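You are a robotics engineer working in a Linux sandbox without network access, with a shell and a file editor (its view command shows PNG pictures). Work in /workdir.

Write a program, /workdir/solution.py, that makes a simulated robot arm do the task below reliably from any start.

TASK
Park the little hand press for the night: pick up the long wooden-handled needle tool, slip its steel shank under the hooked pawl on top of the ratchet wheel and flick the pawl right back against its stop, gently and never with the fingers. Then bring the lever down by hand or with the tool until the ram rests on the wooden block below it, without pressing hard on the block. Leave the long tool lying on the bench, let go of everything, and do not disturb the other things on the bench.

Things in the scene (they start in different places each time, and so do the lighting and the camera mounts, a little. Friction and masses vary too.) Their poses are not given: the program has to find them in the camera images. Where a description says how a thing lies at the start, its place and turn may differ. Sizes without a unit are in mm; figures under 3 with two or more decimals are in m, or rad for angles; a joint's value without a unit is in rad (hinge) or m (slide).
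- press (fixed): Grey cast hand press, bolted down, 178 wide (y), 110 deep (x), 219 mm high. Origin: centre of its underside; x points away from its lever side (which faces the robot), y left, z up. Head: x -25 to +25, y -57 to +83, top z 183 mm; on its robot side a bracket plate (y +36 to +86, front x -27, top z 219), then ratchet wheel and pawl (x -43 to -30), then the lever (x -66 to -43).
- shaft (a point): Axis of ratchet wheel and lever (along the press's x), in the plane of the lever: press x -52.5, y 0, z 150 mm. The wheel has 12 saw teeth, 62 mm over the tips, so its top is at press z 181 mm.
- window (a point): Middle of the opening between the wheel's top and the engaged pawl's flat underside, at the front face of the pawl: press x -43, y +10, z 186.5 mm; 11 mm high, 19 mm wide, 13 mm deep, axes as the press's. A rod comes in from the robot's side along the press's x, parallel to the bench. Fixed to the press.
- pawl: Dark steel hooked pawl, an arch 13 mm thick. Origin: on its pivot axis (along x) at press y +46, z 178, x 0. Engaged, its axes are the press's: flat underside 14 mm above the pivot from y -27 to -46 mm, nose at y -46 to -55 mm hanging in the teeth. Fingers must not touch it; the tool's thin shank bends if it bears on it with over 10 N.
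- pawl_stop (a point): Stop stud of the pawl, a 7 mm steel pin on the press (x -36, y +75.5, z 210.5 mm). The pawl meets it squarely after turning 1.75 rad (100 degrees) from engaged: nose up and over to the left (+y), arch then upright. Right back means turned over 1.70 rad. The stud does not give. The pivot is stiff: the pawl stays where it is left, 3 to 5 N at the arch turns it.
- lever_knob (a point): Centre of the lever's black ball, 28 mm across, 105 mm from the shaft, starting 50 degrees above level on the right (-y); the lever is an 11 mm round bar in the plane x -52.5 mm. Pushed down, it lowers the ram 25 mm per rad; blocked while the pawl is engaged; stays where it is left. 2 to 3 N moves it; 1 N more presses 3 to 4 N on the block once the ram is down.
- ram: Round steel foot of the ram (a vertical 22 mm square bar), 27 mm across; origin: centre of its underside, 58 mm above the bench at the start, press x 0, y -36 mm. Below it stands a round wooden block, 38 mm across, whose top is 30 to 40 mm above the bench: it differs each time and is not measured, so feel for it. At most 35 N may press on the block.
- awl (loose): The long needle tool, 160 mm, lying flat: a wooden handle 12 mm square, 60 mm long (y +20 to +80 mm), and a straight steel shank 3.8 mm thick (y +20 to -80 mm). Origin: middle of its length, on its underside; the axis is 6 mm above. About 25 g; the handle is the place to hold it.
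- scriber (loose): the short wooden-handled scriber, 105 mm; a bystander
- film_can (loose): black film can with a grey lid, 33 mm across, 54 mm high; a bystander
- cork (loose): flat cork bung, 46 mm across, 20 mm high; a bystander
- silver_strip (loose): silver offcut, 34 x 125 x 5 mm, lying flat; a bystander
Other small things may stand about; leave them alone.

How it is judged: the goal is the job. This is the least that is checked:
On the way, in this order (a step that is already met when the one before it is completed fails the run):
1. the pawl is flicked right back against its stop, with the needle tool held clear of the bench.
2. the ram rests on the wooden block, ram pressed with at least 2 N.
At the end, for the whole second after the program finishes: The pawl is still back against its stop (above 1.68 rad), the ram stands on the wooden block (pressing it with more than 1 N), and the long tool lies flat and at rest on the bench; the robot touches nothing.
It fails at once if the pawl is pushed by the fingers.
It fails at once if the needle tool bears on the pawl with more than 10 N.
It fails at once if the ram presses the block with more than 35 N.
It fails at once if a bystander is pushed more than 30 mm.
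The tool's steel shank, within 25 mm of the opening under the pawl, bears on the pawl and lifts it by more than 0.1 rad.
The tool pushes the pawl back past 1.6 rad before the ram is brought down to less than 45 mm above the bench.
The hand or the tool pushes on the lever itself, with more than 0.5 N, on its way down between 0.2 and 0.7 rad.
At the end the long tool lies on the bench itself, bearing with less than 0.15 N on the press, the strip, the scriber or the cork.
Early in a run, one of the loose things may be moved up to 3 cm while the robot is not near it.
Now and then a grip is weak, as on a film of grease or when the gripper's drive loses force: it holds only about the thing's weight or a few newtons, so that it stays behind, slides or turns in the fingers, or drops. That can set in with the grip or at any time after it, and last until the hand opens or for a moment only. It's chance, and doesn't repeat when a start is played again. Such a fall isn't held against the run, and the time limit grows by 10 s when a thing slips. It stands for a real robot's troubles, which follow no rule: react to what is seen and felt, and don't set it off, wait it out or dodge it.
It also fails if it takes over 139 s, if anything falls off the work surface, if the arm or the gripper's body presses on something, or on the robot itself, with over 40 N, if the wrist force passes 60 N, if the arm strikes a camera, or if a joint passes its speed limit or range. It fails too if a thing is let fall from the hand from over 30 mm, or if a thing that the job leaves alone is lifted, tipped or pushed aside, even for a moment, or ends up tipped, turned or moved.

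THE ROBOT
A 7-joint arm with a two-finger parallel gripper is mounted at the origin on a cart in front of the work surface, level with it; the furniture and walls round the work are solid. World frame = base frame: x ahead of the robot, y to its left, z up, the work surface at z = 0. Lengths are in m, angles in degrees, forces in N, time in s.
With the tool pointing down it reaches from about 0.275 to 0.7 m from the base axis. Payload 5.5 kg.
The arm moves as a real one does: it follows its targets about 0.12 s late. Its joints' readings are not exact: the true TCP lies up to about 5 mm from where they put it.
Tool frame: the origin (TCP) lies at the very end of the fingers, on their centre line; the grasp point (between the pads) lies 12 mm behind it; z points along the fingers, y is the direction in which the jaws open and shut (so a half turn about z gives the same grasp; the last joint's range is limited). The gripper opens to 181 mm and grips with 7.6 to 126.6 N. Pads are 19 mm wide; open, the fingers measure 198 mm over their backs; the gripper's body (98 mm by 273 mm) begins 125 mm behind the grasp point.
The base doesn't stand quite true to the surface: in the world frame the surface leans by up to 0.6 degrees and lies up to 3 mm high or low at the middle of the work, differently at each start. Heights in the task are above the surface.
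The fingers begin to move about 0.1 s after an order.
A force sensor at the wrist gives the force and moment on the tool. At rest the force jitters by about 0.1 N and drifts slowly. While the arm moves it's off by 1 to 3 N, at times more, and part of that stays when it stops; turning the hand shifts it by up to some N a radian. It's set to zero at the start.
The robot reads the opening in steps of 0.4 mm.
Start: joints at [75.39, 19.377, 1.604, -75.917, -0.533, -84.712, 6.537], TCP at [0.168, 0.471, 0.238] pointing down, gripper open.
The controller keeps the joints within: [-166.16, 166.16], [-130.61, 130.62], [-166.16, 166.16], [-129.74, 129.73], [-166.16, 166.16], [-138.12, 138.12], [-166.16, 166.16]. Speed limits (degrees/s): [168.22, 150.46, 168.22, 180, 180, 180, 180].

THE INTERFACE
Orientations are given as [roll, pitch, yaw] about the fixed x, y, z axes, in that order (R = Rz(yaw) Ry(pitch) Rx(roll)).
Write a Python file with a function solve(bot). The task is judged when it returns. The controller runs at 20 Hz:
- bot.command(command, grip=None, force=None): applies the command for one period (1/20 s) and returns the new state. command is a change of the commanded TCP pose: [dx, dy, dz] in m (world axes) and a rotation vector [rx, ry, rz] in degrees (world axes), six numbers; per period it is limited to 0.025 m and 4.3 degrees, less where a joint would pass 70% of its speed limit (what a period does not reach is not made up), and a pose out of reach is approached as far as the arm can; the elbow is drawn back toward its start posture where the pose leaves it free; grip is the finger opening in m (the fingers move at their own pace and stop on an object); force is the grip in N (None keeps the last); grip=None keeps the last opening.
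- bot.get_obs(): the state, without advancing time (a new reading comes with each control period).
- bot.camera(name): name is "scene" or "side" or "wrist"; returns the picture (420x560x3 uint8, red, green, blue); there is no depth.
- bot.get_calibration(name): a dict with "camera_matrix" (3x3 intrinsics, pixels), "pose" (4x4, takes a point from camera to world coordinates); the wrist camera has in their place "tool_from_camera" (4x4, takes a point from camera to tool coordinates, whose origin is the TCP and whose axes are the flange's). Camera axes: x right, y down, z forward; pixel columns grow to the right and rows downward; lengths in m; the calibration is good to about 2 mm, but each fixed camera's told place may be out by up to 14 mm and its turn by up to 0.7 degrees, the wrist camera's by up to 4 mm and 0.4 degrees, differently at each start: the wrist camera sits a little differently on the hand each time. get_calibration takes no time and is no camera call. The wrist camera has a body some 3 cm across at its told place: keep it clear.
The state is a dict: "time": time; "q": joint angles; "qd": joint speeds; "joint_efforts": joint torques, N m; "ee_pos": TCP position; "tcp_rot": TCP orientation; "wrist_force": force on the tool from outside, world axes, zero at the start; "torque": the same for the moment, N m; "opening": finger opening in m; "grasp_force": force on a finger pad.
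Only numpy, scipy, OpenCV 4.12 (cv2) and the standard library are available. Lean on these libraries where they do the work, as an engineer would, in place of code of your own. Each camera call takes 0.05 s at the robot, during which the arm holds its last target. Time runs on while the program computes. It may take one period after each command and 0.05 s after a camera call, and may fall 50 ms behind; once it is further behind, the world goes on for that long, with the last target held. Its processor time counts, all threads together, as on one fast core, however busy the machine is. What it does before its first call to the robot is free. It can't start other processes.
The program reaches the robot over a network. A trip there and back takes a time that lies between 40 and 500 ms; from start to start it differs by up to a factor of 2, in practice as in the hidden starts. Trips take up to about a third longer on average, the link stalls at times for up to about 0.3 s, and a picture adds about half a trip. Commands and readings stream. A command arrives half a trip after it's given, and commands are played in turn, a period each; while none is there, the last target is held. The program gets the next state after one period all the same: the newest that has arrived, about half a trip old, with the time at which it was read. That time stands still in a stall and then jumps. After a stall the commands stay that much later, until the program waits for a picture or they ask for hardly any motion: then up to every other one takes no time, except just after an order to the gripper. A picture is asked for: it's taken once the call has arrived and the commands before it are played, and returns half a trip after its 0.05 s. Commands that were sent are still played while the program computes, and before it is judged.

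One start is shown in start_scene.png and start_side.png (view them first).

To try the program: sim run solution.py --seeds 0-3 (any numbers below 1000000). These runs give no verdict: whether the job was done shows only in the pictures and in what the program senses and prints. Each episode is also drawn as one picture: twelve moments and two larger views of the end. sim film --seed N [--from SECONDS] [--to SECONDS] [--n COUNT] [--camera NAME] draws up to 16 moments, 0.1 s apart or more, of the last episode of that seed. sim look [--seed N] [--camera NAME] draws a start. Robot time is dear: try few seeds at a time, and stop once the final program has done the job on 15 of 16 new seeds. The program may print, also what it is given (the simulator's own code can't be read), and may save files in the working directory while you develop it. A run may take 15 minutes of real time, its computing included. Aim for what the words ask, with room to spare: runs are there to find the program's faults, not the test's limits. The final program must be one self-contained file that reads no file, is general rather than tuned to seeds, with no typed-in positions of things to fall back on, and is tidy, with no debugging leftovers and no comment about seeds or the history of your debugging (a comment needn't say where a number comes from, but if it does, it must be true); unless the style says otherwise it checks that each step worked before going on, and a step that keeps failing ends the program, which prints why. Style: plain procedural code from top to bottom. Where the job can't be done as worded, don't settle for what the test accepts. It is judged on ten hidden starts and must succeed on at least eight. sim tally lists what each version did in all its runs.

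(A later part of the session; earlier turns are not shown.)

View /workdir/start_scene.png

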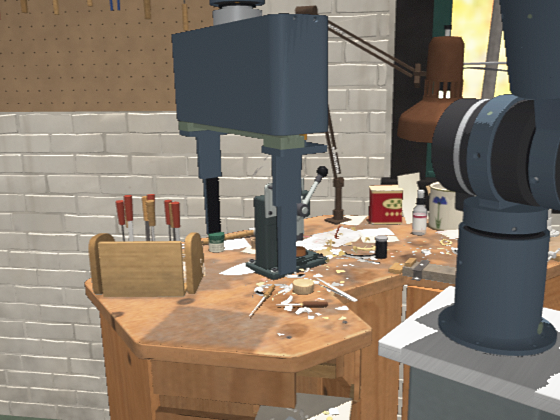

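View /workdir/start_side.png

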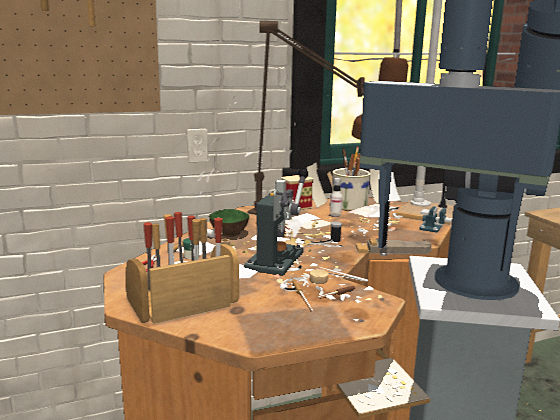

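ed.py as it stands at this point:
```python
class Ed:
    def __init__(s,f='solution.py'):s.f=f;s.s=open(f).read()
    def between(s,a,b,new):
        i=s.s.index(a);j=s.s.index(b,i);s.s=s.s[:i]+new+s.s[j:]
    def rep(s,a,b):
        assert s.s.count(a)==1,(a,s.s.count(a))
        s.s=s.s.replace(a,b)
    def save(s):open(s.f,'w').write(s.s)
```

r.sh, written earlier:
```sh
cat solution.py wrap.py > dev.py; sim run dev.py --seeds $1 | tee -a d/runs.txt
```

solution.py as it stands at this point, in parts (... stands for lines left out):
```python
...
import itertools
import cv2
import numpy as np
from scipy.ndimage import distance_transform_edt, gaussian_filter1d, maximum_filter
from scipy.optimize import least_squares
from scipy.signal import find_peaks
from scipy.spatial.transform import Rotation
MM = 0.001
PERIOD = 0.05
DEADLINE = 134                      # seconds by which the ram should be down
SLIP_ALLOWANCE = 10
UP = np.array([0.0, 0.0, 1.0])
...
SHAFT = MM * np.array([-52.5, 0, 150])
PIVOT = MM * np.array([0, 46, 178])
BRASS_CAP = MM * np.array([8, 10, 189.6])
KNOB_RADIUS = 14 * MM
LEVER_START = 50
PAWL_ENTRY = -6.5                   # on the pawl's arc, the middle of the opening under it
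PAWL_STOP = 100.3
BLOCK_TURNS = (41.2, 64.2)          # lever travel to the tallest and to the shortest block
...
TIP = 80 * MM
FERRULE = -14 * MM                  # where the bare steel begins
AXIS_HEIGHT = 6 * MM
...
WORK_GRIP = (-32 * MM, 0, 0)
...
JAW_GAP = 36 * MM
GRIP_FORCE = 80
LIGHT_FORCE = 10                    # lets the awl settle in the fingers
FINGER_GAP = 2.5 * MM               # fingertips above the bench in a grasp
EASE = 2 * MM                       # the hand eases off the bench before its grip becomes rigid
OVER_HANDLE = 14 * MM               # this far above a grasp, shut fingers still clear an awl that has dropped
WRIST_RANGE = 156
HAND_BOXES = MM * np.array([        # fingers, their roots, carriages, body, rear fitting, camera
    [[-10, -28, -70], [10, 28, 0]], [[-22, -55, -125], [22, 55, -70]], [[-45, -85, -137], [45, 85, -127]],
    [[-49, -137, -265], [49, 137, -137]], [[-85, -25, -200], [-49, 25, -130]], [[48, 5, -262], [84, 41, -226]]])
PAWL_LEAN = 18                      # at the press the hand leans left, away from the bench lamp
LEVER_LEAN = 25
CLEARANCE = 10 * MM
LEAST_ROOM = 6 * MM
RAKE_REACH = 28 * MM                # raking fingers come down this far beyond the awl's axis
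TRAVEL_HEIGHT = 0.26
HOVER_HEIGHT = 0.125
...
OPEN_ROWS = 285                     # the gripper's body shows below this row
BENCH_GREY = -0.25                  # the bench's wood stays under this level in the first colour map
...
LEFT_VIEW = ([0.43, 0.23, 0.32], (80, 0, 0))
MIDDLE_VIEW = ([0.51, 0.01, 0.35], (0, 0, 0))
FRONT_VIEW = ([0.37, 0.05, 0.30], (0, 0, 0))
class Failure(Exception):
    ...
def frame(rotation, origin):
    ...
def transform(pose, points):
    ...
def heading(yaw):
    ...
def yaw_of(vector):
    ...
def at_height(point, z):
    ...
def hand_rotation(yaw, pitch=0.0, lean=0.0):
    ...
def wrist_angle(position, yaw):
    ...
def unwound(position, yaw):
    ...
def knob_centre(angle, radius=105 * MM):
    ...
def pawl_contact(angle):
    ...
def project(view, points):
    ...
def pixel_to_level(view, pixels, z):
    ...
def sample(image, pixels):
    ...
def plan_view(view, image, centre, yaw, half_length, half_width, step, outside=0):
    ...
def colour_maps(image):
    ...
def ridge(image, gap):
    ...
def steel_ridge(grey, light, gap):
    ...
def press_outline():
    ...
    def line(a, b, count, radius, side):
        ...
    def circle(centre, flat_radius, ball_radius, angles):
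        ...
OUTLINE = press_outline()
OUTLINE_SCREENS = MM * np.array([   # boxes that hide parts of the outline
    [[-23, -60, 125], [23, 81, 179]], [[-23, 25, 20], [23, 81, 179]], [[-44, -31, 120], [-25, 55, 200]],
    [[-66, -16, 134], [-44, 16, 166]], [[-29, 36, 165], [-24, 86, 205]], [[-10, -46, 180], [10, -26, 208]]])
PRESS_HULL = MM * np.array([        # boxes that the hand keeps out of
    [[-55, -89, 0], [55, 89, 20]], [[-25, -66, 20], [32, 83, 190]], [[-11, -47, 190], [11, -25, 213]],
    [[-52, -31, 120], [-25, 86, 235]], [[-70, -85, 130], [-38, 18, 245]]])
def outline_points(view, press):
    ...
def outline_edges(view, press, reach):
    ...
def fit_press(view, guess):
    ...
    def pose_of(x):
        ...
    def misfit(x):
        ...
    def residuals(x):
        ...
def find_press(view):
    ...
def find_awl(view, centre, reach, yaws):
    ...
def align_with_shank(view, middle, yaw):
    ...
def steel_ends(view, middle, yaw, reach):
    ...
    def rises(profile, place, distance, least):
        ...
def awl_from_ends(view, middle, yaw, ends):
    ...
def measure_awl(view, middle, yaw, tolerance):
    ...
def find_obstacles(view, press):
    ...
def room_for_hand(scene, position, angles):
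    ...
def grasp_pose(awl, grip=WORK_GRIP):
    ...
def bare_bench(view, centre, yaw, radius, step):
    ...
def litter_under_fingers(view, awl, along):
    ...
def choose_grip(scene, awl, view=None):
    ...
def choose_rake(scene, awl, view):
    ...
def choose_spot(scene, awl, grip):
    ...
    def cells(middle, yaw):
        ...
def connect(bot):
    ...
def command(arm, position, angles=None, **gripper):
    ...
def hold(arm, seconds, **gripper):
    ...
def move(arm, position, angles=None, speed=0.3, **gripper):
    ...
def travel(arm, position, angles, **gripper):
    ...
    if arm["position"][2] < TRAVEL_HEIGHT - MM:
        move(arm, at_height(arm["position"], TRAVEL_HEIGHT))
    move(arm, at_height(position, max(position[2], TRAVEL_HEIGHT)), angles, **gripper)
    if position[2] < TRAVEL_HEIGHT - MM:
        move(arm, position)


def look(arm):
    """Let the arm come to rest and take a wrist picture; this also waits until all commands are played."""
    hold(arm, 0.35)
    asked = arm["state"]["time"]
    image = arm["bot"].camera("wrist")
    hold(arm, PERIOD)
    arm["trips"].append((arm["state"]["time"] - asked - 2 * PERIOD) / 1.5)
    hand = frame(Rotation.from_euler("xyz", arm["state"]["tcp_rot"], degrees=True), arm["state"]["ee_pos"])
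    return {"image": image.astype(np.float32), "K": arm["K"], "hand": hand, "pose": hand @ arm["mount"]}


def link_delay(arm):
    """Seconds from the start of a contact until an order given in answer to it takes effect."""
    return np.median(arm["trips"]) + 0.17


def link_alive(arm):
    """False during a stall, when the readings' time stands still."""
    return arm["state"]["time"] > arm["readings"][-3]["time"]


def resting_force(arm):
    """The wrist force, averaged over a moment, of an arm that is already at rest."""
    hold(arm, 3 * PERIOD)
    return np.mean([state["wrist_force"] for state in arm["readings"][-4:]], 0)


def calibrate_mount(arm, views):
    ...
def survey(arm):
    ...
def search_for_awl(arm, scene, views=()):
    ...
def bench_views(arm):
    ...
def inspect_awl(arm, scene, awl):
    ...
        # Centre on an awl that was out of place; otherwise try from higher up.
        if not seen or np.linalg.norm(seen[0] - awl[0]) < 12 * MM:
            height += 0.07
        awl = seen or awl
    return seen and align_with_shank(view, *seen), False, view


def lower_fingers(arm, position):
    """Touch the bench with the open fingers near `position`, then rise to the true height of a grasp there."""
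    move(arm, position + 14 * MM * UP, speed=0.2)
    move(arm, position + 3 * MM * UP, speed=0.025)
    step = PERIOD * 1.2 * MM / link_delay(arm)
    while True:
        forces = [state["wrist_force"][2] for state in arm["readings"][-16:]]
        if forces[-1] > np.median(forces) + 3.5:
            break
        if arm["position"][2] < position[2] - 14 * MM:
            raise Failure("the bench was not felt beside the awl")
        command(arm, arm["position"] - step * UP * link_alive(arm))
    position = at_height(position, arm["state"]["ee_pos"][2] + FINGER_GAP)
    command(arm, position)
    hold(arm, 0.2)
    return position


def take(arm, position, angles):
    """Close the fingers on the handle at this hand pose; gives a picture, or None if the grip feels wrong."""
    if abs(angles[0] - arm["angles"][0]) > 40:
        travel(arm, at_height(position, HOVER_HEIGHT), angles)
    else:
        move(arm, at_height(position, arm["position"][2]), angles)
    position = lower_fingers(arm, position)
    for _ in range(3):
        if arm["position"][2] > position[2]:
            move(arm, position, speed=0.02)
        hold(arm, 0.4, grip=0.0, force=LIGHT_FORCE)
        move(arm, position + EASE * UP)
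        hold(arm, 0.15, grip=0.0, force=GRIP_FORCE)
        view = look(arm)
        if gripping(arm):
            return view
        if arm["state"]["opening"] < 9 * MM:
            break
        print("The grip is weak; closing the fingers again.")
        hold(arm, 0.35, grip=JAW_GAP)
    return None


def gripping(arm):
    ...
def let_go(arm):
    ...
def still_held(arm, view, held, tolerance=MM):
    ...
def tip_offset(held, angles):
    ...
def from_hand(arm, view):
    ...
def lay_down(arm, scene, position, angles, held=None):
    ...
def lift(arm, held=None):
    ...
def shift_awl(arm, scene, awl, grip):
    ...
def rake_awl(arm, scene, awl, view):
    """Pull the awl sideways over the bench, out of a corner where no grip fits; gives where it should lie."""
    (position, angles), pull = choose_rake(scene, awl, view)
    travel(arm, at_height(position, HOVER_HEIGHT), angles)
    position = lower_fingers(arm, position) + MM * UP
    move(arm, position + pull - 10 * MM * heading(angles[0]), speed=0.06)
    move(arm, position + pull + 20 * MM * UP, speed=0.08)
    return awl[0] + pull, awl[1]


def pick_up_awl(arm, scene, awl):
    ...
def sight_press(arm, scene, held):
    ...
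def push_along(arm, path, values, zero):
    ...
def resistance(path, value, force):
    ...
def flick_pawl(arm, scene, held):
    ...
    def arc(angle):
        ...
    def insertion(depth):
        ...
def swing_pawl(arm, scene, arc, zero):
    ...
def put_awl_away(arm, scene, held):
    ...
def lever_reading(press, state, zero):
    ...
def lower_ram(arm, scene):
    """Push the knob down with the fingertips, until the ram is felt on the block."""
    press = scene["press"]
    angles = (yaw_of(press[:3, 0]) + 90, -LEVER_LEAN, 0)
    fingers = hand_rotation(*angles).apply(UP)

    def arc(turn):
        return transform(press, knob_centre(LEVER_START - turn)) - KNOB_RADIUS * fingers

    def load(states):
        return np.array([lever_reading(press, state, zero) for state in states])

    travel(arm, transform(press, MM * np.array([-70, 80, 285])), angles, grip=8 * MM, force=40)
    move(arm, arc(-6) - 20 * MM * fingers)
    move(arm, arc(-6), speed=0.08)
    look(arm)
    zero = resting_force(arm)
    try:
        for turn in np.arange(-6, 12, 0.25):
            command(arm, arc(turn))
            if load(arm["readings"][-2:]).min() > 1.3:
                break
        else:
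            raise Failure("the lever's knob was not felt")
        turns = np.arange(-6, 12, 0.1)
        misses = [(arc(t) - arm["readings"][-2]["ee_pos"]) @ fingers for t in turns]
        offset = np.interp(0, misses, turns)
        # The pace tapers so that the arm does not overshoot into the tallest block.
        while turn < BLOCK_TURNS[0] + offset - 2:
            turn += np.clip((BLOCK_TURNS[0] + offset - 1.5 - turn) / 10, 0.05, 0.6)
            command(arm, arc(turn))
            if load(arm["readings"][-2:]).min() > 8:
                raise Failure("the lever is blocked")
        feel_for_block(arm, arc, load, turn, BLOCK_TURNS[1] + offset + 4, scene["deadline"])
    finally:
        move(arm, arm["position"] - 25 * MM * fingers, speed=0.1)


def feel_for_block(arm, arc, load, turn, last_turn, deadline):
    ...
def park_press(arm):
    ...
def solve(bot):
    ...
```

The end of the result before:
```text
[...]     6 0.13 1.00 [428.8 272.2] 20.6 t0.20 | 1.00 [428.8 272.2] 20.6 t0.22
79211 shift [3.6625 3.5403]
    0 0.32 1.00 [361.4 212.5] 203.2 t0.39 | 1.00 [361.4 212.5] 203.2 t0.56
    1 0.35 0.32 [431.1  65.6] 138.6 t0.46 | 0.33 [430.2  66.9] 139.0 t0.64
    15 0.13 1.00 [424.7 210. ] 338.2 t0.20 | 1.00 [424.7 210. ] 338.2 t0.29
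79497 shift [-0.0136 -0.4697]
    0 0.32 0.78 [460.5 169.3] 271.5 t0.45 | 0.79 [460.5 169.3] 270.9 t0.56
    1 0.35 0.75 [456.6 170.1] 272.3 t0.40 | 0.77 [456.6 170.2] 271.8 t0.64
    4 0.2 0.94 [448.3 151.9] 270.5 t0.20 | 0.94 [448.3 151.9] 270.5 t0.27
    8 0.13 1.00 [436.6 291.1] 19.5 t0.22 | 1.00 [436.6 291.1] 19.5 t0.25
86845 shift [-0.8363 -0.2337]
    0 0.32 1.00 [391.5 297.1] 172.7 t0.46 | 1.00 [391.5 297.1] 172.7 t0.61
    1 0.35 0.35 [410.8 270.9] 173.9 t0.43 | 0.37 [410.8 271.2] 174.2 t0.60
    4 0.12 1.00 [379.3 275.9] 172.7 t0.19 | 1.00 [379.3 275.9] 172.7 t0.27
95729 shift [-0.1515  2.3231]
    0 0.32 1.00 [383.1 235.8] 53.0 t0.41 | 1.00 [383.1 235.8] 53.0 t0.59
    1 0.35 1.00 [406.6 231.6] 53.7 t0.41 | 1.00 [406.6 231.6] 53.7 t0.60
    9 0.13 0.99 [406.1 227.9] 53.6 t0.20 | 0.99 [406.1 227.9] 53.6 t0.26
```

```bash
cd /workdir && cat >> wrap.py <<'E'
_tr('lower_fingers',lambda r,a:('dz mm',round((r[2]-a[1][2])*1000,1)))
E
cat solution.py wrap.py fS.py > devS.py; sim run devS.py --seeds 200,203 | tee -a d/runs.txt | grep -v choose_grip;  python3 -c "
import pickle,numpy as np
for id in (62679,):
  L=pickle.load(open(f'd/r_{id}.pk','rb'))['log'];I=[i for i,o in enumerate(L) if 'lower_fingers' in o['fn'] and 'lower_fingers' not in L[i+1]['fn']]
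  for i in I:
    for o in L[i-12:i+22]:print(round(o['time'],2),o['fn'][2:4],round(o['cp'][2]*1000,1),round(o['ee_pos'][2]*1000,2),round(o['opening']*1000,1),round(o['grasp_force']),o['wrist_force'].round(1))
    print()"
```

```text
seed 200: ran (44.14 s, 1.18 s of it while the program computed)
  peaks (forces smoothed over 0.04 s; joint_speed as a share of its limit): {'wrist_N': 31.51, 'joint_speed': 0.27}
  printed:
    id 42261
      [4.9 p1] find_press [612.2 -30.4   1.3] -28.3 q0.87
      [4.9 p1] find_awl 1.0
      [4.9 p1] search_for_awl [371.9 326.2   7.3] 38.0
      [9.5 p2] find_awl 0.9
      [9.5 p2] measure_awl None
      [11.0 p3] find_awl 0.75
      [11.0 p3] measure_awl None
      [13.0 p4] find_awl 0.76
      [13.0 p4] measure_awl None
      [13.0 p4] choose_spot [430.  271.   10.3] 20.0
      [21.0 p4] lower_fingers ('dz mm', np.float64(-5.0))
      [33.0 p8] find_awl 1.0
      [33.0 p8] measure_awl [432.4 270.1   8. ] 18.0
      [39.1 p8] lower_fingers ('dz mm', np.float64(-2.1))
      [40.9 p9] measure_awl [32.  -0.1  7.3] 0.3
      [42.2 p10] still_held (True, array([0. , 0.1]))
    Stopped: probe ends after pick-up.
seed 203: ran (43.83 s, 1.16 s of it while the program computed)
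  peaks (forces smoothed over 0.04 s; joint_speed as a share of its limit): {'wrist_N': 28.84, 'joint_speed': 0.43}
  printed:
    id 62679
      [5.5 p1] find_press [555.8 -83.4   3.9] -1.6 q0.78
      [5.5 p1] find_awl 1.0
      [5.5 p1] search_for_awl [459.  290.6   9.9] 52.0
      [10.1 p2] find_awl 1.0
      [10.1 p2] measure_awl [476.3 295.8   8.7] 54.8
      [10.1 p2] choose_spot [430.5 271.    8.7] 20.0
      [17.1 p2] lower_fingers ('dz mm', np.float64(-1.7))
      [30.0 p6] find_awl 1.0
      [30.0 p6] measure_awl [431.9 269.6  10.2] 17.8
      [38.2 p6] lower_fingers ('dz mm', np.float64(-4.3))
      [40.2 p7] measure_awl [31.1 -0.1  7.6] 0.0
      [41.8 p8] still_held (True, array([0., 0.]))
    Stopped: probe ends after pick-up.
seed 200 drawn, picture: /workdir/pics/film_53_200.png
seed 203 drawn, picture: /workdir/pics/film_53_203.png
2 run
16.56 ['lower_fingers', 'g'] 0.1 1.7 35.9 0 [-0.4  0.8  0.1]
16.59 ['lower_fingers', 'g'] 0.0 1.64 35.9 0 [-0.6  0.9  0. ]
16.64 ['lower_fingers', 'g'] -0.1 1.51 35.9 0 [-0.6  0.9 -0.1]
16.68 ['lower_fingers', 'g'] -0.1 1.42 35.9 0 [-0.7  0.9  0.1]
16.68 ['lower_fingers', 'g'] -0.2 1.42 35.9 0 [-0.7  0.9  0.1]
16.68 ['lower_fingers', 'g'] -0.3 1.42 35.9 0 [-0.7  0.9  0.1]
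16.68 ['lower_fingers', 'g'] -0.3 1.42 35.9 0 [-0.7  0.9  0.1]
16.9 ['lower_fingers', 'g'] -0.3 1.07 35.9 3 [-1.3  1.1  5.4]
16.95 ['lower_fingers', 'g'] 3.6 1.06 35.9 3 [-1.6  0.8  6. ]
16.98 ['hold', 'lower_fingers'] 3.6 1.07 35.9 3 [-1.8  0.7  6.1]
16.99 ['hold', 'lower_fingers'] 3.6 1.07 35.9 3 [-1.8  0.8  6.2]
17.04 ['hold', 'lower_fingers'] 3.6 1.05 35.9 4 [-2.1  0.9  8. ]
17.09 ['hold', 'lower_fingers'] 3.6 1.04 35.9 5 [-2.5  0.9  9.5]
17.2 ['hold', 'take'] 3.6 1.02 35.9 6 [-3.2  0.7 12.1]
17.24 ['hold', 'take'] 3.6 0.98 35.9 8 [-4.1  0.8 16.1]
17.27 ['hold', 'take'] 3.6 0.95 35.9 9 [-4.5  1.  18.8]
17.32 ['hold', 'take'] 3.6 0.93 35.9 11 [-5.2  1.3 22.9]
17.37 ['hold', 'take'] 3.6 0.92 35.9 12 [-5.4  1.3 23.8]
17.46 ['hold', 'take'] 3.6 0.92 35.9 11 [-5.1  1.5 22. ]
17.51 ['hold', 'take'] 3.6 1.02 35.9 6 [-8.6 -1.5 12.3]
17.54 ['hold', 'take'] 3.6 1.07 35.9 2 [-4.4  0.1  3.1]
17.59 ['move', 'take'] 3.7 1.25 35.9 0 [-0.4  0.9 -0.1]
17.64 ['move', 'take'] 4.0 1.41 35.9 0 [-0.3  1.1 -0.3]
17.69 ['move', 'take'] 4.6 1.51 35.9 0 [-0.3  0.9 -0.1]
17.74 ['move', 'take'] 5.1 1.58 35.9 0 [-0.2  0.8  0. ]
17.81 ['move', 'take'] 5.5 1.64 33.4 0 [-0.4  0.3 -0.3]
17.86 ['move', 'take'] 5.6 1.87 25.6 0 [-0.4  0.6 -0.2]
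17.91 ['hold', 'take'] 5.6 2.27 16.0 0 [-0.5  0.8 -0.1]
17.95 ['hold', 'take'] 5.6 2.65 11.7 10 [-0.4  0.8 -0.2]
18.0 ['hold', 'take'] 5.6 3.07 11.7 10 [-0.5  0.7 -0.2]
18.04 ['hold', 'look'] 5.6 3.36 11.7 10 [-0.4  0.7 -0.2]
18.04 ['hold', 'look'] 5.6 3.36 11.7 10 [-0.4  0.7 -0.2]
18.07 ['hold', 'look'] 5.6 3.53 11.7 10 [-0.3  0.9  0.2]
18.12 ['hold', 'look'] 5.6 3.72 11.7 10 [-0.4  0.9 -0.1]

37.54 ['lower_fingers', 'g'] -0.9 0.63 35.9 0 [-0.7  2.7  0.1]
37.64 ['lower_fingers', 'g'] -1.0 0.44 35.9 0 [-0.7  2.5  0.1]
37.7 ['lower_fingers', 'g'] -1.1 0.33 35.9 0 [-0.7  2.7  0.1]
37.75 ['lower_fingers', 'g'] -1.2 0.23 35.9 0 [-0.6  2.8 -0. ]
37.8 ['lower_fingers', 'g'] -1.3 0.13 35.9 0 [-0.6  2.8 -0.1]
37.88 ['lower_fingers', 'g'] -1.4 -0.01 35.9 0 [-0.6  2.7 -0. ]
37.92 ['lower_fingers', 'g'] -1.5 -0.08 35.9 0 [-0.8  2.8  0.9]
37.97 ['lower_fingers', 'g'] -1.6 -0.14 35.9 3 [-1.5  3.   5.5]
38.02 ['lower_fingers', 'g'] 2.4 -0.16 35.9 4 [-2.1  2.9  8.2]
38.07 ['hold', 'lower_fingers'] 2.4 -0.15 35.9 5 [-2.6  2.8  9.4]
38.1 ['hold', 'lower_fingers'] 2.4 -0.17 35.9 5 [-2.2  1.9 11.1]
38.15 ['hold', 'lower_fingers'] 2.4 -0.19 35.9 7 [-1.7  0.3 13.8]
38.2 ['hold', 'lower_fingers'] 2.4 -0.21 35.9 8 [-2.3  0.2 16.2]
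38.26 ['hold', 'take'] 2.4 -0.22 35.9 10 [-2.9  0.2 18.9]
38.31 ['hold', 'take'] 2.4 -0.25 35.9 11 [-3.6  0.3 21.5]
38.35 ['hold', 'take'] 2.4 -0.25 35.9 12 [-4.1  0.2 23.7]
38.4 ['hold', 'take'] 2.4 -0.26 35.9 13 [-4.7  0.1 26.4]
38.45 ['hold', 'take'] 2.4 -0.26 35.9 14 [-5.1  0.1 28.4]
38.52 ['hold', 'take'] 2.4 -0.27 35.9 14 [-5.2  0.1 28.3]
38.57 ['hold', 'take'] 2.4 -0.26 35.9 14 [-6.5  3.2 27.2]
38.61 ['hold', 'take'] 2.4 -0.22 35.9 12 [-4.5  7.1 23.1]
38.65 ['move', 'take'] 2.5 -0.23 35.9 11 [-3.1  7.2 22.2]
38.7 ['move', 'take'] 2.8 -0.24 35.9 11 [-2.3  7.5 21.7]
38.74 ['move', 'take'] 3.4 -0.24 35.9 11 [-1.9  7.7 21.4]
38.77 ['move', 'take'] 3.9 -0.24 35.9 11 [-1.6  7.7 21.3]
38.83 ['move', 'take'] 4.3 -0.23 35.1 9 [ 5.6 -5.6 18.5]
38.88 ['move', 'take'] 4.4 -0.18 28.8 5 [ 3.3 -6.1 10.4]
38.9 ['hold', 'take'] 4.4 -0.18 24.1 4 [ 1.1 -2.3  7.2]
38.95 ['hold', 'take'] 4.4 -0.17 14.2 3 [ 0.3 -0.2  5.2]
39.0 ['hold', 'take'] 4.4 -0.18 11.7 12 [-0.   0.5  5.7]
39.08 ['hold', 'look'] 4.4 -0.17 11.7 12 [0.1 0.5 5.5]
39.13 ['hold', 'look'] 4.4 -0.16 11.7 12 [0.1 0.5 5.5]
39.16 ['hold', 'look'] 4.4 -0.16 11.7 12 [0.  0.4 5.5]
39.21 ['hold', 'look'] 4.4 -0.17 11.7 12 [0.1 0.6 5.5]
```

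```bash
cd /workdir && cat > e4.py <<'E'
from ed import Ed
e=Ed()
e.between("def lower_fingers(","def take(",'''def lower_fingers(arm, position):
    """Touch the bench with the open fingers below `position` and back off; gives the true place of a grasp there."""
    move(arm, position + 14 * MM * UP, speed=0.2)
    move(arm, position + 1.5 * MM * UP, speed=0.025)
    step = PERIOD * MM / link_delay(arm)        # keeps the travel that is under way in the link to a millimetre
    while arm["state"]["wrist_force"][2] < np.median([state["wrist_force"][2] for state in arm["readings"][-16:]]) + 4:
        if arm["position"][2] < position[2] - 14 * MM:
            raise Failure("the bench was not felt beside the awl")
        command(arm, arm["position"] - (step if link_alive(arm) else 0) * UP)
    position = at_height(position, arm["state"]["ee_pos"][2] + FINGER_GAP)
    command(arm, position + EASE * UP)
    hold(arm, 0.25)
    return position


''')
e.rep('''        if arm["position"][2] > position[2]:
            move(arm, position, speed=0.02)
''','''        move(arm, position, speed=0.02)
''')
e.rep("lower_fingers(arm, position) + MM * UP","lower_fingers(arm, position)")
e.save()
E
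python3 e4.py; awk 'length>120' solution.py; sh r.sh 200,201,203 | grep -v choose_grip
```

```text
seed 200: ran (89.65 s, 1.02 s of it while the program computed)
  peaks (forces smoothed over 0.04 s; joint_speed as a share of its limit): {'wrist_N': 28.99, 'joint_speed': 0.72}
  printed:
    id 42261
      [4.9 p1] find_press [612.2 -30.4   1.3] -28.3 q0.87
      [4.9 p1] find_awl 1.0
      [4.9 p1] search_for_awl [371.9 326.2   7.3] 38.0
      [9.4 p2] find_awl 0.9
      [9.4 p2] measure_awl None
      [10.9 p3] find_awl 0.75
      [10.9 p3] measure_awl None
      [12.8 p4] find_awl 0.79
      [12.8 p4] measure_awl None
      [12.8 p4] choose_spot [430.  271.   10.3] 20.0
      [21.1 p4] lower_fingers ('dz mm', np.float64(-5.0))
      [33.3 p8] find_awl 1.0
      [33.3 p8] measure_awl [430.4 269.8   9.2] 20.5
      [40.0 p8] lower_fingers ('dz mm', np.float64(-3.3))
    The grip is weak; closing the fingers again.
      [44.5 p10] measure_awl [32.   0.1  2.7] 0.4
      [45.8 p11] still_held (True, array([0., 0.]))
      [49.7 p12] still_held (True, array([ 0. , -0.2]))
      [49.7 p12] sight_press (True, array([613.4, -29.2,   1.1]), '')
      [52.9 p13] still_held (True, array([ 0. , -0.3]))
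    Stop felt at 104.8 degrees: 5.7 N, against 3.0 N on the way.
        gap to pawl mm 6.2 max 5.7
      [70.4 p14] flick_pawl True
      [75.4 p15] still_held (True, array([0.3, 0.3]))
      [78.9 p16] find_awl 1.0
      [78.9 p16] measure_awl [432.  270.6   7.1] 20.8
    Stopped: the lever's knob was not felt.
seed 201: ran (133.06 s, 2.62 s of it while the program computed)
  peaks (forces smoothed over 0.04 s; joint_speed as a share of its limit): {'wrist_N': 24.27, 'joint_speed': 0.47}
  printed:
    id 79497
      [5.1 p1] find_press [526.2 -29.9  -2.9] -22.3 q0.82
      [5.1 p1] find_awl 0.8
      [5.1 p1] find_awl 0.78
      [9.0 p2] find_awl 0.92
      [9.0 p2] search_for_awl [447.4 143.5   3.1] 270.0
      [13.3 p3] find_awl 0.95
      [13.3 p3] measure_awl None
      [15.4 p4] find_awl 0.94
      [15.4 p4] measure_awl None
      [15.4 p4] choose_spot [430.2 290.9   6.1] 20.0
      [22.5 p4] lower_fingers ('dz mm', np.float64(-1.4))
      [36.6 p8] find_awl 1.0
      [36.6 p8] measure_awl [435.6 290.9   5.9] 19.2
      [42.7 p8] lower_fingers ('dz mm', np.float64(-1.5))
      [44.9 p9] measure_awl [32.7 -0.2  3.5] -0.2
      [46.3 p10] still_held (True, array([0., 0.]))
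      [50.8 p11] still_held (True, array([ 0. , -0.1]))
      [50.8 p11] sight_press (True, array([527.2, -28.3,  -2.2]), '')
      [54.0 p12] still_held (True, array([ 0. , -0.2]))
    Stop felt at 105.5 degrees: 6.0 N, against 2.9 N on the way.
        gap to pawl mm 4.8 max 5.9
      [72.0 p13] flick_pawl True
      [77.3 p14] still_held (True, array([0.1, 0. ]))
      [80.9 p15] find_awl 1.0
      [80.9 p15] measure_awl [437.3 290.3   6.3] 20.1
    Block felt after 63.3 degrees: 5.8 N more on the knob.
      [130.6 p17] feel_for_block (np.float64(40.5), np.float64(1.3))
      [131.1 p17] lower_ram ('trip', np.float64(0.4))
    The press is parked.
seed 203: ran (114.13 s, 1.08 s of it while the program computed)
  peaks (forces smoothed over 0.04 s; joint_speed as a share of its limit): {'wrist_N': 28.34, 'joint_speed': 0.49}
  printed:
    id 62679
      [5.5 p1] find_press [555.8 -83.4   3.9] -1.6 q0.78
      [5.5 p1] find_awl 1.0
      [5.5 p1] search_for_awl [459.  290.6   9.9] 52.0
      [10.0 p2] find_awl 1.0
      [10.0 p2] measure_awl [476.3 295.8   8.7] 54.9
      [10.0 p2] choose_spot [430.5 271.    8.7] 20.0
      [17.2 p2] lower_fingers ('dz mm', np.float64(-1.7))
      [30.4 p6] find_awl 1.0
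      [30.4 p6] measure_awl [431.5 272.2  10.1] 20.0
      [39.1 p6] lower_fingers ('dz mm', np.float64(-4.2))
      [41.6 p7] measure_awl [31.7 -0.1  4.8] 0.1
      [43.0 p8] still_held (True, array([ 0. , -0.1]))
      [47.6 p9] still_held (True, array([ 0.1, -0.1]))
      [47.6 p9] sight_press (True, array([557.1, -81. ,   4.6]), '')
      [50.8 p10] still_held (True, array([ 0. , -0.7]))
    Stop felt at 104.6 degrees: 6.0 N, against 2.8 N on the way.
        gap to pawl mm 4.6 max 5.6
      [68.4 p11] flick_pawl True
      [74.2 p12] still_held (True, array([ 0.1, -1.2]))
      [77.9 p13] find_awl 1.0
      [77.9 p13] measure_awl [432.3 272.1   8.6] 19.8
    Block felt after 53.4 degrees: 4.7 N more on the knob.
      [111.7 p15] feel_for_block (np.float64(41.6), np.float64(2.3))
      [112.1 p15] lower_ram ('trip', np.float64(0.48))
    The press is parked.
seed 200 drawn, picture: /workdir/pics/film_56_200.png
seed 201 drawn, picture: /workdir/pics/film_56_201.png
seed 203 drawn, picture: /workdir/pics/film_56_203.png
3 run
```

```bash
cd /workdir && python3 -c "
import pickle,numpy as np
np.set_printoptions(suppress=True,linewidth=200)
L=pickle.load(open('d/r_42261.pk','rb'))['log']
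for o in L[::5]:
  if o['time']>78.5:print(round(o['time'],2),o['fn'][2:4],(o['cp']*1000).round(),(np.array(o['ee_pos'])*1000).round(),np.round(o['tcp_rot']),np.round(o['q']),o['wrist_force'].round(1))
"
```

View /workdir/pics/film_56_200.png

```text
78.98 ['move', 'travel'] [388. 254. 125.] [389. 254. 127.] [-180.   -0.   21.] [ 42.  20.  -3. -95.   1. -65.  18.] [-0.1  0.4  0.1]
79.22 ['move', 'travel'] [388. 254. 149.] [389. 254. 126.] [180.  -0.  21.] [ 42.  20.  -3. -95.   1. -65.  18.] [ 0.2  0.2 -0.3]
79.47 ['move', 'travel'] [388. 254. 213.] [388. 253. 126.] [180.   0.  21.] [ 42.  20.  -3. -95.   1. -66.  18.] [1.2 1.3 0.2]
79.74 ['move', 'travel'] [388. 254. 257.] [385. 251. 164.] [180.   1.  20.] [ 42.  18.  -3. -91.   1. -72.  19.] [ 0.3 -0.7  0.5]
79.92 ['move', 'travel'] [389. 253. 260.] [385. 252. 205.] [180.   1.  20.] [ 41.  16.  -2. -86.   1. -78.  19.] [ 0.5  0.1 -0.2]
80.24 ['move', 'travel'] [417. 228. 264.] [387. 254. 255.] [-180.    0.   20.] [ 41.  15.  -1. -79.   0. -86.  19.] [0.2 0.2 1. ]
80.47 ['move', 'travel'] [470. 179. 271.] [390. 251. 262.] [-180.    0.   21.] [ 40.  15.  -1. -78.   0. -87.  18.] [-1.4  0.9  0.3]
80.74 ['move', 'travel'] [525. 128. 278.] [427. 218. 271.] [180.   5.  29.] [ 32.  21.   2. -68.  -0. -95.   5.] [-2.1 -0.5  0.3]
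80.99 ['move', 'travel'] [574.  84. 285.] [481. 168. 277.] [180.  11.  40.] [  24.   32.    8.  -52.   -7. -108.  -10.] [ 0.4 -0.5 -0. ]
81.23 ['move', 'travel'] [586.  73. 286.] [535. 118. 287.] [179.  18.  51.] [  20.   45.   16.  -29.  -21. -123.  -26.] [-0.3 -2.2  1.6]
81.47 ['move', 'lower_ram'] [581.  59. 284.] [560.  99. 279.] [180.  22.  56.] [  17.   51.   39.  -18.  -47. -133.  -34.] [-1.3 -1.2 -0.6]
81.74 ['move', 'lower_ram'] [560.   1. 275.] [566.  95. 280.] [-180.   22.   58.] [  12.   50.   55.  -23.  -57. -134.  -33.] [-1.6 -4.7  2.6]
81.99 ['move', 'lower_ram'] [544. -42. 268.] [561.  74. 277.] [180.  22.  58.] [   9.   45.   44.  -35.  -43. -127.  -30.] [-0.1  2.5  1.3]
82.17 ['move', 'lower_ram'] [543. -46. 266.] [545.  27. 275.] [179.  23.  58.] [   5.   38.   37.  -48.  -34. -119.  -31.] [-0.7 -1.9  2. ]
82.49 ['move', 'lower_ram'] [540. -52. 252.] [526. -24. 269.] [179.  22.  57.] [   1.   33.   29.  -57.  -29. -111.  -35.] [-1.5 -1.8 -0.1]
82.72 ['hold', 'look'] [539. -52. 250.] [525. -26. 262.] [179.  22.  58.] [   2.   33.   27.  -58.  -27. -110.  -35.] [-0.9 -1.7  1. ]
83.53 ['hold', 'look'] [539. -52. 250.] [520. -32. 248.] [179.  22.  58.] [   5.   33.   20.  -60.  -25. -106.  -37.] [-0.9 -1.7  0.3]
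83.82 ['lower_ram', 'g'] [539. -53. 249.] [520. -32. 247.] [180.  23.  58.] [   5.   33.   20.  -60.  -25. -106.  -37.] [-1.  -1.3  0.3]
84.06 ['lower_ram', 'g'] [538. -54. 248.] [520. -31. 247.] [180.  22.  58.] [   5.   33.   20.  -60.  -24. -106.  -37.] [-0.9 -0.8  0.3]
84.32 ['lower_ram', 'g'] [537. -56. 247.] [520. -33. 246.] [180.  23.  58.] [   6.   34.   18.  -60.  -24. -106.  -38.] [-0.7 -1.   0. ]
84.55 ['lower_ram', 'g'] [536. -58. 245.] [519. -34. 245.] [180.  22.  58.] [   7.   34.   17.  -60.  -23. -105.  -38.] [-1.1 -1.1  0.5]
84.82 ['lower_ram', 'g'] [536. -59. 244.] [519. -36. 244.] [179.  22.  58.] [   7.   34.   15.  -60.  -23. -105.  -39.] [-1.1 -1.4  0.1]
85.06 ['lower_ram', 'g'] [535. -61. 242.] [519. -37. 243.] [179.  22.  58.] [   8.   34.   14.  -60.  -22. -104.  -39.] [-1.4 -1.1  0.5]
85.31 ['lower_ram', 'g'] [534. -62. 241.] [517. -39. 241.] [180.  22.  58.] [   8.   34.   13.  -60.  -22. -104.  -40.] [-1.  -1.3  0.1]
85.54 ['lower_ram', 'g'] [533. -64. 239.] [516. -40. 239.] [180.  22.  58.] [   9.   34.   12.  -60.  -21. -103.  -40.] [-1.2 -1.2 -0.1]
85.77 ['lower_ram', 'g'] [532. -65. 238.] [515. -42. 238.] [180.  23.  58.] [   9.   34.   11.  -61.  -21. -103.  -40.] [-1.4 -1.5 -0.1]
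86.03 ['lower_ram', 'g'] [532. -67. 236.] [514. -43. 236.] [180.  23.  58.] [   9.   34.   10.  -61.  -21. -103.  -41.] [-1.4 -1.5  0.4]
86.32 ['lower_ram', 'g'] [531. -68. 234.] [513. -45. 234.] [180.  23.  58.] [  10.   34.    9.  -61.  -20. -102.  -41.] [-0.9 -1.3  0.4]
86.56 ['lower_ram', 'g'] [530. -69. 233.] [512. -46. 233.] [180.  23.  58.] [  10.   34.    9.  -61.  -20. -102.  -41.] [-1.1 -1.1  0.3]
86.78 ['lower_ram', 'g'] [530. -71. 231.] [512. -48. 231.] [180.  23.  58.] [  10.   34.    8.  -62.  -20. -101.  -41.] [-0.9 -1.1  0.2]
87.03 ['lower_ram', 'g'] [529. -72. 229.] [511. -49. 230.] [180.  23.  58.] [  10.   34.    7.  -62.  -19. -101.  -42.] [-1.  -0.9  0.5]
87.31 ['lower_ram', 'g'] [528. -73. 227.] [510. -51. 228.] [180.  23.  58.] [  11.   34.    7.  -62.  -19. -100.  -42.] [-1.1 -1.3  0.3]
87.56 ['move', 'lower_ram'] [532. -67. 243.] [510. -52. 226.] [180.  23.  58.] [  11.   34.    6.  -63.  -19. -100.  -42.] [-0.8 -1.6  0.2]
87.81 ['hold', 'solve'] [533. -64. 250.] [509. -53. 225.] [180.  23.  58.] [  11.   34.    6.  -63.  -19. -100.  -42.] [-0.4 -1.7 -0.4]
```

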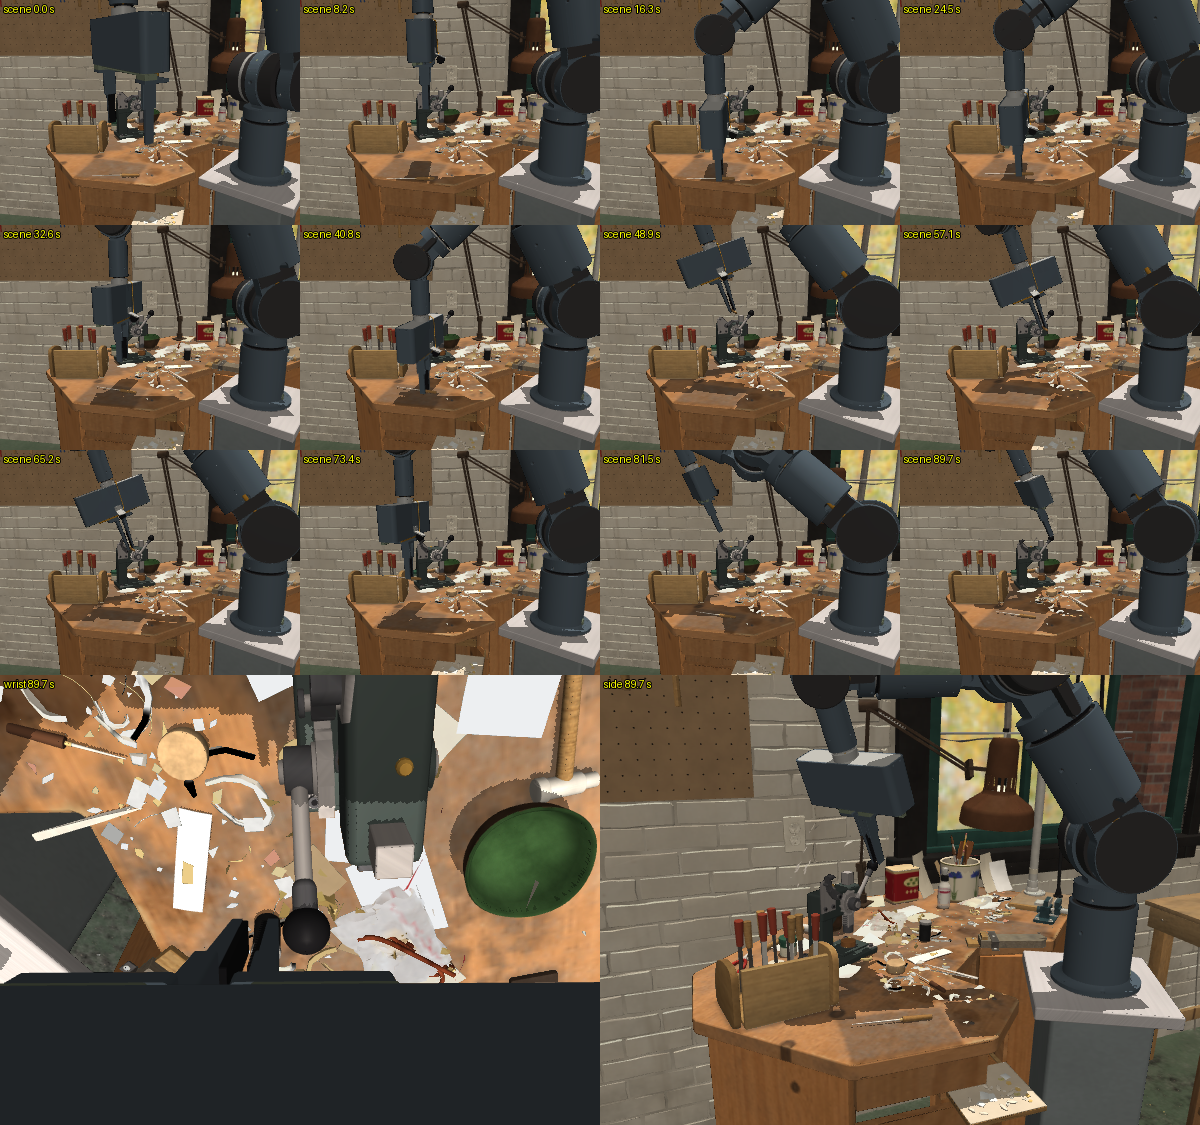

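```bash
cd /workdir && cat > s5.py <<'E'
from solution import *
import pickle,glob
np.set_printoptions(suppress=True,precision=3,linewidth=200)
L=[];
for f in glob.glob('d/r_*.pk'):
    D=pickle.load(open(f,'rb'));l=D['log'];L+=l[::15]
    e=[np.linalg.norm(l[k]['cp']-l[k]['ee_pos'])*1000 for k,_,_ in D['pics'] if k<len(l)]
    q=np.array([o['q'] for o in l]);print(f,'look err',np.round(sorted(e)[-3:],1),'elbow',q[:,3].max().round(),q[:,3].min().round(),'q6',q[:,5].min().round(),'q7',q[:,6].min().round(),q[:,6].max().round())
P=np.array([o['ee_pos'] for o in L]);Z=Rotation.from_euler('xyz',[o['tcp_rot'] for o in L],degrees=True).apply(UP);q4=np.radians([o['q'][3] for o in L])
r=least_squares(lambda x:np.linalg.norm(P-x[0]*Z-x[1]*UP,axis=1)-np.sqrt(x[2]**2+x[3]**2+2*x[2]*x[3]*np.cos(q4)),[.45,.3,.42,.39]);x=r.x;print(x,np.abs(r.fun).max())
def el(p,a):
    z=hand_rotation(*a).apply(UP);w=p-x[0]*z-x[1]*UP;d=np.linalg.norm(w);c=(d*d-x[2]**2-x[3]**2)/(2*x[2]*x[3]);e=np.arccos(min(c,1))
    b=np.arcsin(x[2]*np.sin(e)/d);h=np.hypot(*w[:2]);pit=np.arctan2(w[2],h)-b;f=np.r_[w[:2]/h*np.cos(pit),np.sin(pit)]
    return int(np.degrees(e)),int(np.degrees(np.arccos(f@z)))
for px,py,yaw in itertools.product((.45,.6,.65),(-.11,.11),(-30,0,30)):
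    pr=frame(Rotation.from_euler('z',yaw,degrees=True),[px,py,0]);T=lambda *p:transform(pr,MM*np.array(p));a=(yaw,0,18);b=(yaw+90,-25,0);fi=hand_rotation(*b).apply(UP)
    print(px,py,yaw,'sight',el(T(-125,45,260),a),el(T(-110,55,252),a),'pawl',el(T(-145,65,215),a),'way',el(T(-70,80,285),b),'way2',el(T(-130,50,280),b),'knob',el(transform(pr,knob_centre(56))-.034*fi,b),el(transform(pr,knob_centre(-15))-.014*fi,b))
E
python3 s5.py
```

```text
d/r_54523.pk look err [1.1 1.1 1.3] elbow -51.0 -103.0 q6 -113.0 q7 -77.0 109.0
d/r_25131.pk look err [1.7 1.8 2.5] elbow -40.0 -103.0 q6 -121.0 q7 -46.0 138.0
d/r_61987.pk look err [1.7 1.8 2.3] elbow -47.0 -106.0 q6 -119.0 q7 -55.0 136.0
d/r_79497.pk look err [1.8 2.  2.3] elbow -50.0 -103.0 q6 -112.0 q7 -51.0 119.0
d/r_34384.pk look err [1.2 1.3 1.9] elbow -51.0 -102.0 q6 -112.0 q7 -55.0 79.0
d/r_42261.pk look err [ 1.9  1.9 28.1] elbow -18.0 -102.0 q6 -134.0 q7 -46.0 57.0
d/r_33628.pk look err [1.2 1.3 1.6] elbow -50.0 -116.0 q6 -105.0 q7 -84.0 35.0
d/r_39179.pk look err [2.2 2.6 2.7] elbow -40.0 -106.0 q6 -104.0 q7 -133.0 9.0
d/r_12386.pk look err [1.7 1.8 2. ] elbow -50.0 -106.0 q6 -105.0 q7 -77.0 44.0
d/r_86845.pk look err [1.3 1.4 2.1] elbow -49.0 -100.0 q6 -107.0 q7 -135.0 45.0
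d/r_58102.pk look err [1.9 2.2 2.4] elbow -50.0 -107.0 q6 -107.0 q7 -79.0 104.0
d/r_14331.pk look err [1.1 1.1 1.5] elbow -12.0 -95.0 q6 -131.0 q7 -126.0 62.0
d/r_79211.pk look err [1.3 1.5 1.7] elbow -50.0 -112.0 q6 -114.0 q7 -123.0 58.0
d/r_25445.pk look err [2.1 2.4 2.6] elbow -58.0 -102.0 q6 -100.0 q7 -92.0 152.0
d/r_23381.pk look err [1.6 2.  2.6] elbow -42.0 -103.0 q6 -119.0 q7 -87.0 85.0
d/r_62451.pk look err [1.8 2.6 3.7] elbow -38.0 -118.0 q6 -106.0 q7 -136.0 32.0
d/r_24959.pk look err [1.4 1.7 1.7] elbow -40.0 -109.0 q6 -122.0 q7 -59.0 121.0
d/r_47293.pk look err [1.4 1.9 2.1] elbow -51.0 -107.0 q6 -109.0 q7 -68.0 114.0
d/r_95729.pk look err [1.4 1.5 1.7] elbow -50.0 -110.0 q6 -105.0 q7 -93.0 9.0
d/r_62679.pk look err [1.7 1.9 1.9] elbow -50.0 -106.0 q6 -105.0 q7 -76.0 29.0
d/r_14502.pk look err [1.7 1.9 2.3] elbow -50.0 -100.0 q6 -105.0 q7 -67.0 63.0
[0.436 0.297 0.403 0.394] 0.03727298106145549
0.45 -0.11 -30 sight (85, 99) (83, 98) pawl (91, 93) way (66, 109) way2 (79, 106) knob (82, 100) (101, 79)
0.45 -0.11 0 sight (101, 90) (100, 89) pawl (109, 86) way (90, 96) way2 (100, 96) knob (94, 87) (109, 66)
0.45 -0.11 30 sight (110, 80) (110, 79) pawl (119, 75) way (107, 85) way2 (113, 82) knob (102, 72) (114, 50)
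0.45 0.11 -30 sight (67, 107) (65, 106) pawl (71, 101) way (40, 122) way2 (56, 117) knob (70, 109) (92, 89)
0.45 0.11 0 sight (87, 98) (85, 97) pawl (93, 93) way (68, 108) way2 (81, 105) knob (83, 99) (101, 78)
0.45 0.11 30 sight (102, 90) (101, 89) pawl (110, 85) way (92, 95) way2 (101, 95) knob (95, 85) (109, 64)
0.6 -0.11 -30 sight (56, 105) (53, 105) pawl (63, 99) way (16, 126) way2 (47, 114) knob (49, 108) (72, 87)
0.6 -0.11 0 sight (79, 90) (78, 90) pawl (88, 84) way (65, 98) way2 (78, 94) knob (68, 90) (83, 71)
0.6 -0.11 30 sight (92, 77) (92, 76) pawl (102, 70) way (89, 79) way2 (96, 76) knob (80, 73) (89, 55)
0.6 0.11 -30 sight (31, 118) (25, 120) pawl (38, 112) way (0, 136) way2 (0, 139) knob (30, 121) (63, 97)
0.6 0.11 0 sight (64, 100) (61, 100) pawl (72, 94) way (37, 114) way2 (58, 107) knob (55, 103) (76, 83)
0.6 0.11 30 sight (84, 86) (83, 85) pawl (93, 80) way (73, 92) way2 (85, 88) knob (72, 85) (85, 66)
0.65 -0.11 -30 sight (42, 110) (37, 111) pawl (50, 103) way (0, 132) way2 (28, 121) knob (30, 115) (60, 92)
0.65 -0.11 0 sight (70, 92) (68, 92) pawl (79, 86) way (53, 101) way2 (69, 95) knob (56, 93) (72, 75)
0.65 -0.11 30 sight (84, 77) (84, 77) pawl (94, 71) way (81, 80) way2 (89, 76) knob (71, 75) (80, 58)
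0.65 0.11 -30 sight (0, 132) (0, 131) pawl (13, 123) way (0, 135) way2 (0, 137) knob (0, 134) (50, 102)
0.65 0.11 0 sight (54, 103) (50, 103) pawl (62, 96) way (15, 122) way2 (47, 110) knob (41, 106) (65, 86)
0.65 0.11 30 sight (77, 86) (75, 86) pawl (86, 80) way (65, 93) way2 (78, 88) knob (62, 86) (76, 69)
```

```bash
cd /workdir && cat > e5.py <<'E'
from ed import Ed
e=Ed()
e.rep('''    travel(arm, transform(press, MM * np.array([-70, 80, 285])), angles, grip=8 * MM, force=40)
    move(arm, arc(-6) - 20 * MM * fingers)
    move(arm, arc(-6), speed=0.08)
    look(arm)
''','''    # The hand finishes turning well short of the knob, where it is clear of the lamp.
    above = arc(-6) - 20 * MM * fingers
    waypoint = at_height(above + 0.13 * heading(yaw_of(arm["position"] - above)), above[2] + 20 * MM)
    travel(arm, waypoint, angles, grip=8 * MM, force=40)
    move(arm, above)
    move(arm, arc(-6), speed=0.08)
    look(arm)
''')
e.between("def look(arm):","def link_delay",'''def look(arm):
    """Let the arm come to rest and take a wrist picture; this also waits until all commands are played.

    The controller drops steps that it cannot make near the end of its reach; they are made up here.
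    """
    target = (arm["position"], arm["angles"])
    for _ in range(3):
        hold(arm, 0.35)
        asked = arm["state"]["time"]
        image = arm["bot"].camera("wrist")
        hold(arm, PERIOD)
        arm["trips"].append((arm["state"]["time"] - asked - 2 * PERIOD) / 1.5)
        position, (roll, pitch, yaw) = np.array(arm["state"]["ee_pos"]), arm["state"]["tcp_rot"]
        if np.linalg.norm(position - target[0]) < 7 * MM:
            hand = frame(Rotation.from_euler("xyz", [roll, pitch, yaw], degrees=True), position)
            return {"image": image.astype(np.float32), "K": arm["K"], "hand": hand, "pose": hand @ arm["mount"]}
        error = (np.array([yaw, -pitch, 180 - roll]) - target[1] + 180) % 360 - 180
        arm.update(position=position, angles=target[1] + error)
        move(arm, *target, speed=0.05)
    raise Failure("the arm cannot reach where it was sent")


''')
e.save()
E
python3 e5.py; awk 'length>120' solution.py; sh r.sh 200,204-206 | grep -v "choose_grip\|find_awl"
```

```text
seed 200: ran (113.64 s, 1.07 s of it while the program computed)
  peaks (forces smoothed over 0.04 s; joint_speed as a share of its limit): {'wrist_N': 24.27, 'joint_speed': 0.42}
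  printed:
    id 42261
      [4.9 p1] find_press [612.2 -30.4   1.3] -28.3 q0.87
      [4.9 p1] search_for_awl [371.9 326.2   7.3] 38.0
      [9.4 p2] measure_awl None
      [10.9 p3] measure_awl None
      [12.9 p4] measure_awl None
      [12.9 p4] choose_spot [430.  271.   10.3] 20.0
      [21.3 p4] lower_fingers ('dz mm', np.float64(-5.0))
      [33.5 p8] measure_awl [430.  268.5   8.1] 20.0
      [39.6 p8] lower_fingers ('dz mm', np.float64(-2.1))
      [41.7 p9] measure_awl [32.8 -0.1  4.5] 0.3
      [43.0 p10] still_held (True, array([0. , 0.1]))
      [47.0 p11] still_held (True, array([ 0.1, -0.1]))
      [47.0 p11] sight_press (True, array([613.4, -29.1,   1. ]), '')
      [50.1 p12] still_held (True, array([ 0.1, -0.2]))
    Stop felt at 104.7 degrees: 5.7 N, against 2.8 N on the way.
        gap to pawl mm 5.8 max 5.6
      [67.5 p13] flick_pawl True
      [72.7 p14] still_held (True, array([ 0.4, -0.5]))
      [76.2 p15] measure_awl [431.2 269.5   8.2] 20.9
    Block felt after 53.7 degrees: 4.8 N more on the knob.
      [111.3 p17] feel_for_block (np.float64(40.1), np.float64(0.9))
      [111.8 p17] lower_ram ('trip', np.float64(0.32))
    The press is parked.
seed 204: ran (116.17 s, 1.06 s of it while the program computed)
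  peaks (forces smoothed over 0.04 s; joint_speed as a share of its limit): {'wrist_N': 20.91, 'joint_speed': 0.42}
  printed:
    id 52117
      [5.2 p1] find_press [487.   99.    2.3] 4.1 q0.76
      [5.2 p1] search_for_awl [474.  348.2   8.3] 356.0
      [10.0 p2] measure_awl [483.8 331.7  10.6] 357.8
      [16.7 p2] lower_fingers ('dz mm', np.float64(-2.0))
      [19.0 p3] measure_awl [33.4  0.1  6.8] 0.1
      [20.4 p4] still_held (True, array([0., 0.]))
      [24.4 p5] still_held (True, array([ 0.1, -0.1]))
      [24.4 p5] sight_press (True, array([485.9,  99.8,   0.4]), '')
      [27.6 p6] still_held (True, array([ 0. , -0.1]))
    Stop felt at 104.6 degrees: 5.9 N, against 2.6 N on the way.
        gap to pawl mm 5.4 max 5.8
      [45.1 p7] flick_pawl True
      [50.4 p8] still_held (True, array([ 0. , -0.1]))
      [54.1 p9] measure_awl [483.  333.5  10.9] 359.1
    Block felt after 63.8 degrees: 5.0 N more on the knob.
      [113.8 p11] feel_for_block (np.float64(39.2), np.float64(0.0))
      [114.2 p11] lower_ram ('trip', np.float64(0.39))
    The press is parked.
seed 205: ran (121.24 s, 1.23 s of it while the program computed)
  peaks (forces smoothed over 0.04 s; joint_speed as a share of its limit): {'wrist_N': 33.86, 'joint_speed': 0.42}
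  printed:
    id 98946
      [5.5 p1] find_press [486.9  68.8   0.9] -3.5 q0.74
      [5.5 p1] search_for_awl [429.7 311.4   6.9] 220.0
      [10.3 p2] measure_awl [418.2 331.3   7.3] 220.6
      [10.3 p2] choose_spot [510.6 331.    7.3] 0.0
      [18.3 p2] lower_fingers ('dz mm', np.float64(-1.4))
      [35.6 p6] measure_awl [511.8 323.2   7.4] -5.5
      [42.6 p6] lower_fingers ('dz mm', np.float64(-1.4))
      [45.0 p7] measure_awl [31.5 -0.2  2.7] -0.3
      [46.4 p8] still_held (True, array([-0.1,  0. ]))
      [50.7 p9] still_held (True, array([0.1, 0. ]))
      [50.7 p9] sight_press (True, array([484.4,  69.1,   0.1]), '')
      [54.1 p10] still_held (True, array([0.1, 0. ]))
    Stop felt at 104.9 degrees: 5.7 N, against 2.6 N on the way.
        gap to pawl mm 4.8 max 5.5
      [71.9 p11] flick_pawl True
      [77.4 p12] still_held (True, array([ 0.4, -0.2]))
      [81.3 p13] measure_awl [510.3 323.1   6.7] -5.7
    Block felt after 55.8 degrees: 6.5 N more on the knob.
      [118.8 p15] feel_for_block (np.float64(40.8), np.float64(1.6))
      [119.1 p15] lower_ram ('trip', np.float64(0.5))
    The press is parked.
seed 206: ran (78.1 s, 1.03 s of it while the program computed)
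  peaks (forces smoothed over 0.04 s; joint_speed as a share of its limit): {'wrist_N': 34.61, 'joint_speed': 0.44}
  printed:
    id 98941
      [5.1 p1] find_press [584.  -11.1  -1.5] -3.5 q0.83
      [5.1 p1] search_for_awl [393.  195.5   4.5] 90.0
      [9.7 p2] measure_awl [408.  201.6   2.1] 90.0
      [14.8 p2] lower_fingers ('dz mm', np.float64(0.6))
      [16.9 p3] measure_awl [32.2 -0.1  3. ] 0.6
      [18.2 p4] still_held (True, array([0., 0.]))
      [23.0 p5] still_held (True, array([ 0.1, -0.1]))
      [23.0 p5] sight_press (True, array([585.4, -10.9,  -1.9]), '')
      [26.2 p6] still_held (True, array([ 0.1, -0.2]))
    Stop felt at 105.4 degrees: 5.9 N, against 2.9 N on the way.
        gap to pawl mm 5.4 max 5.7
      [44.0 p7] flick_pawl True
      [49.7 p8] still_held (True, array([ 0.3, -0.6]))
      [53.3 p9] measure_awl [410.  202.4   0.8] 90.8
    Block felt after 46.7 degrees: 4.3 N more on the knob.
      [75.7 p11] feel_for_block (np.float64(40.7), np.float64(1.5))
      [76.2 p11] lower_ram ('trip', np.float64(0.35))
    The press is parked.
seed 200 drawn, picture: /workdir/pics/film_60_200.png
seed 204 drawn, picture: /workdir/pics/film_60_204.png
seed 205 drawn, picture: /workdir/pics/film_60_205.png
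seed 206 drawn, picture: /workdir/pics/film_60_206.png
4 run
```

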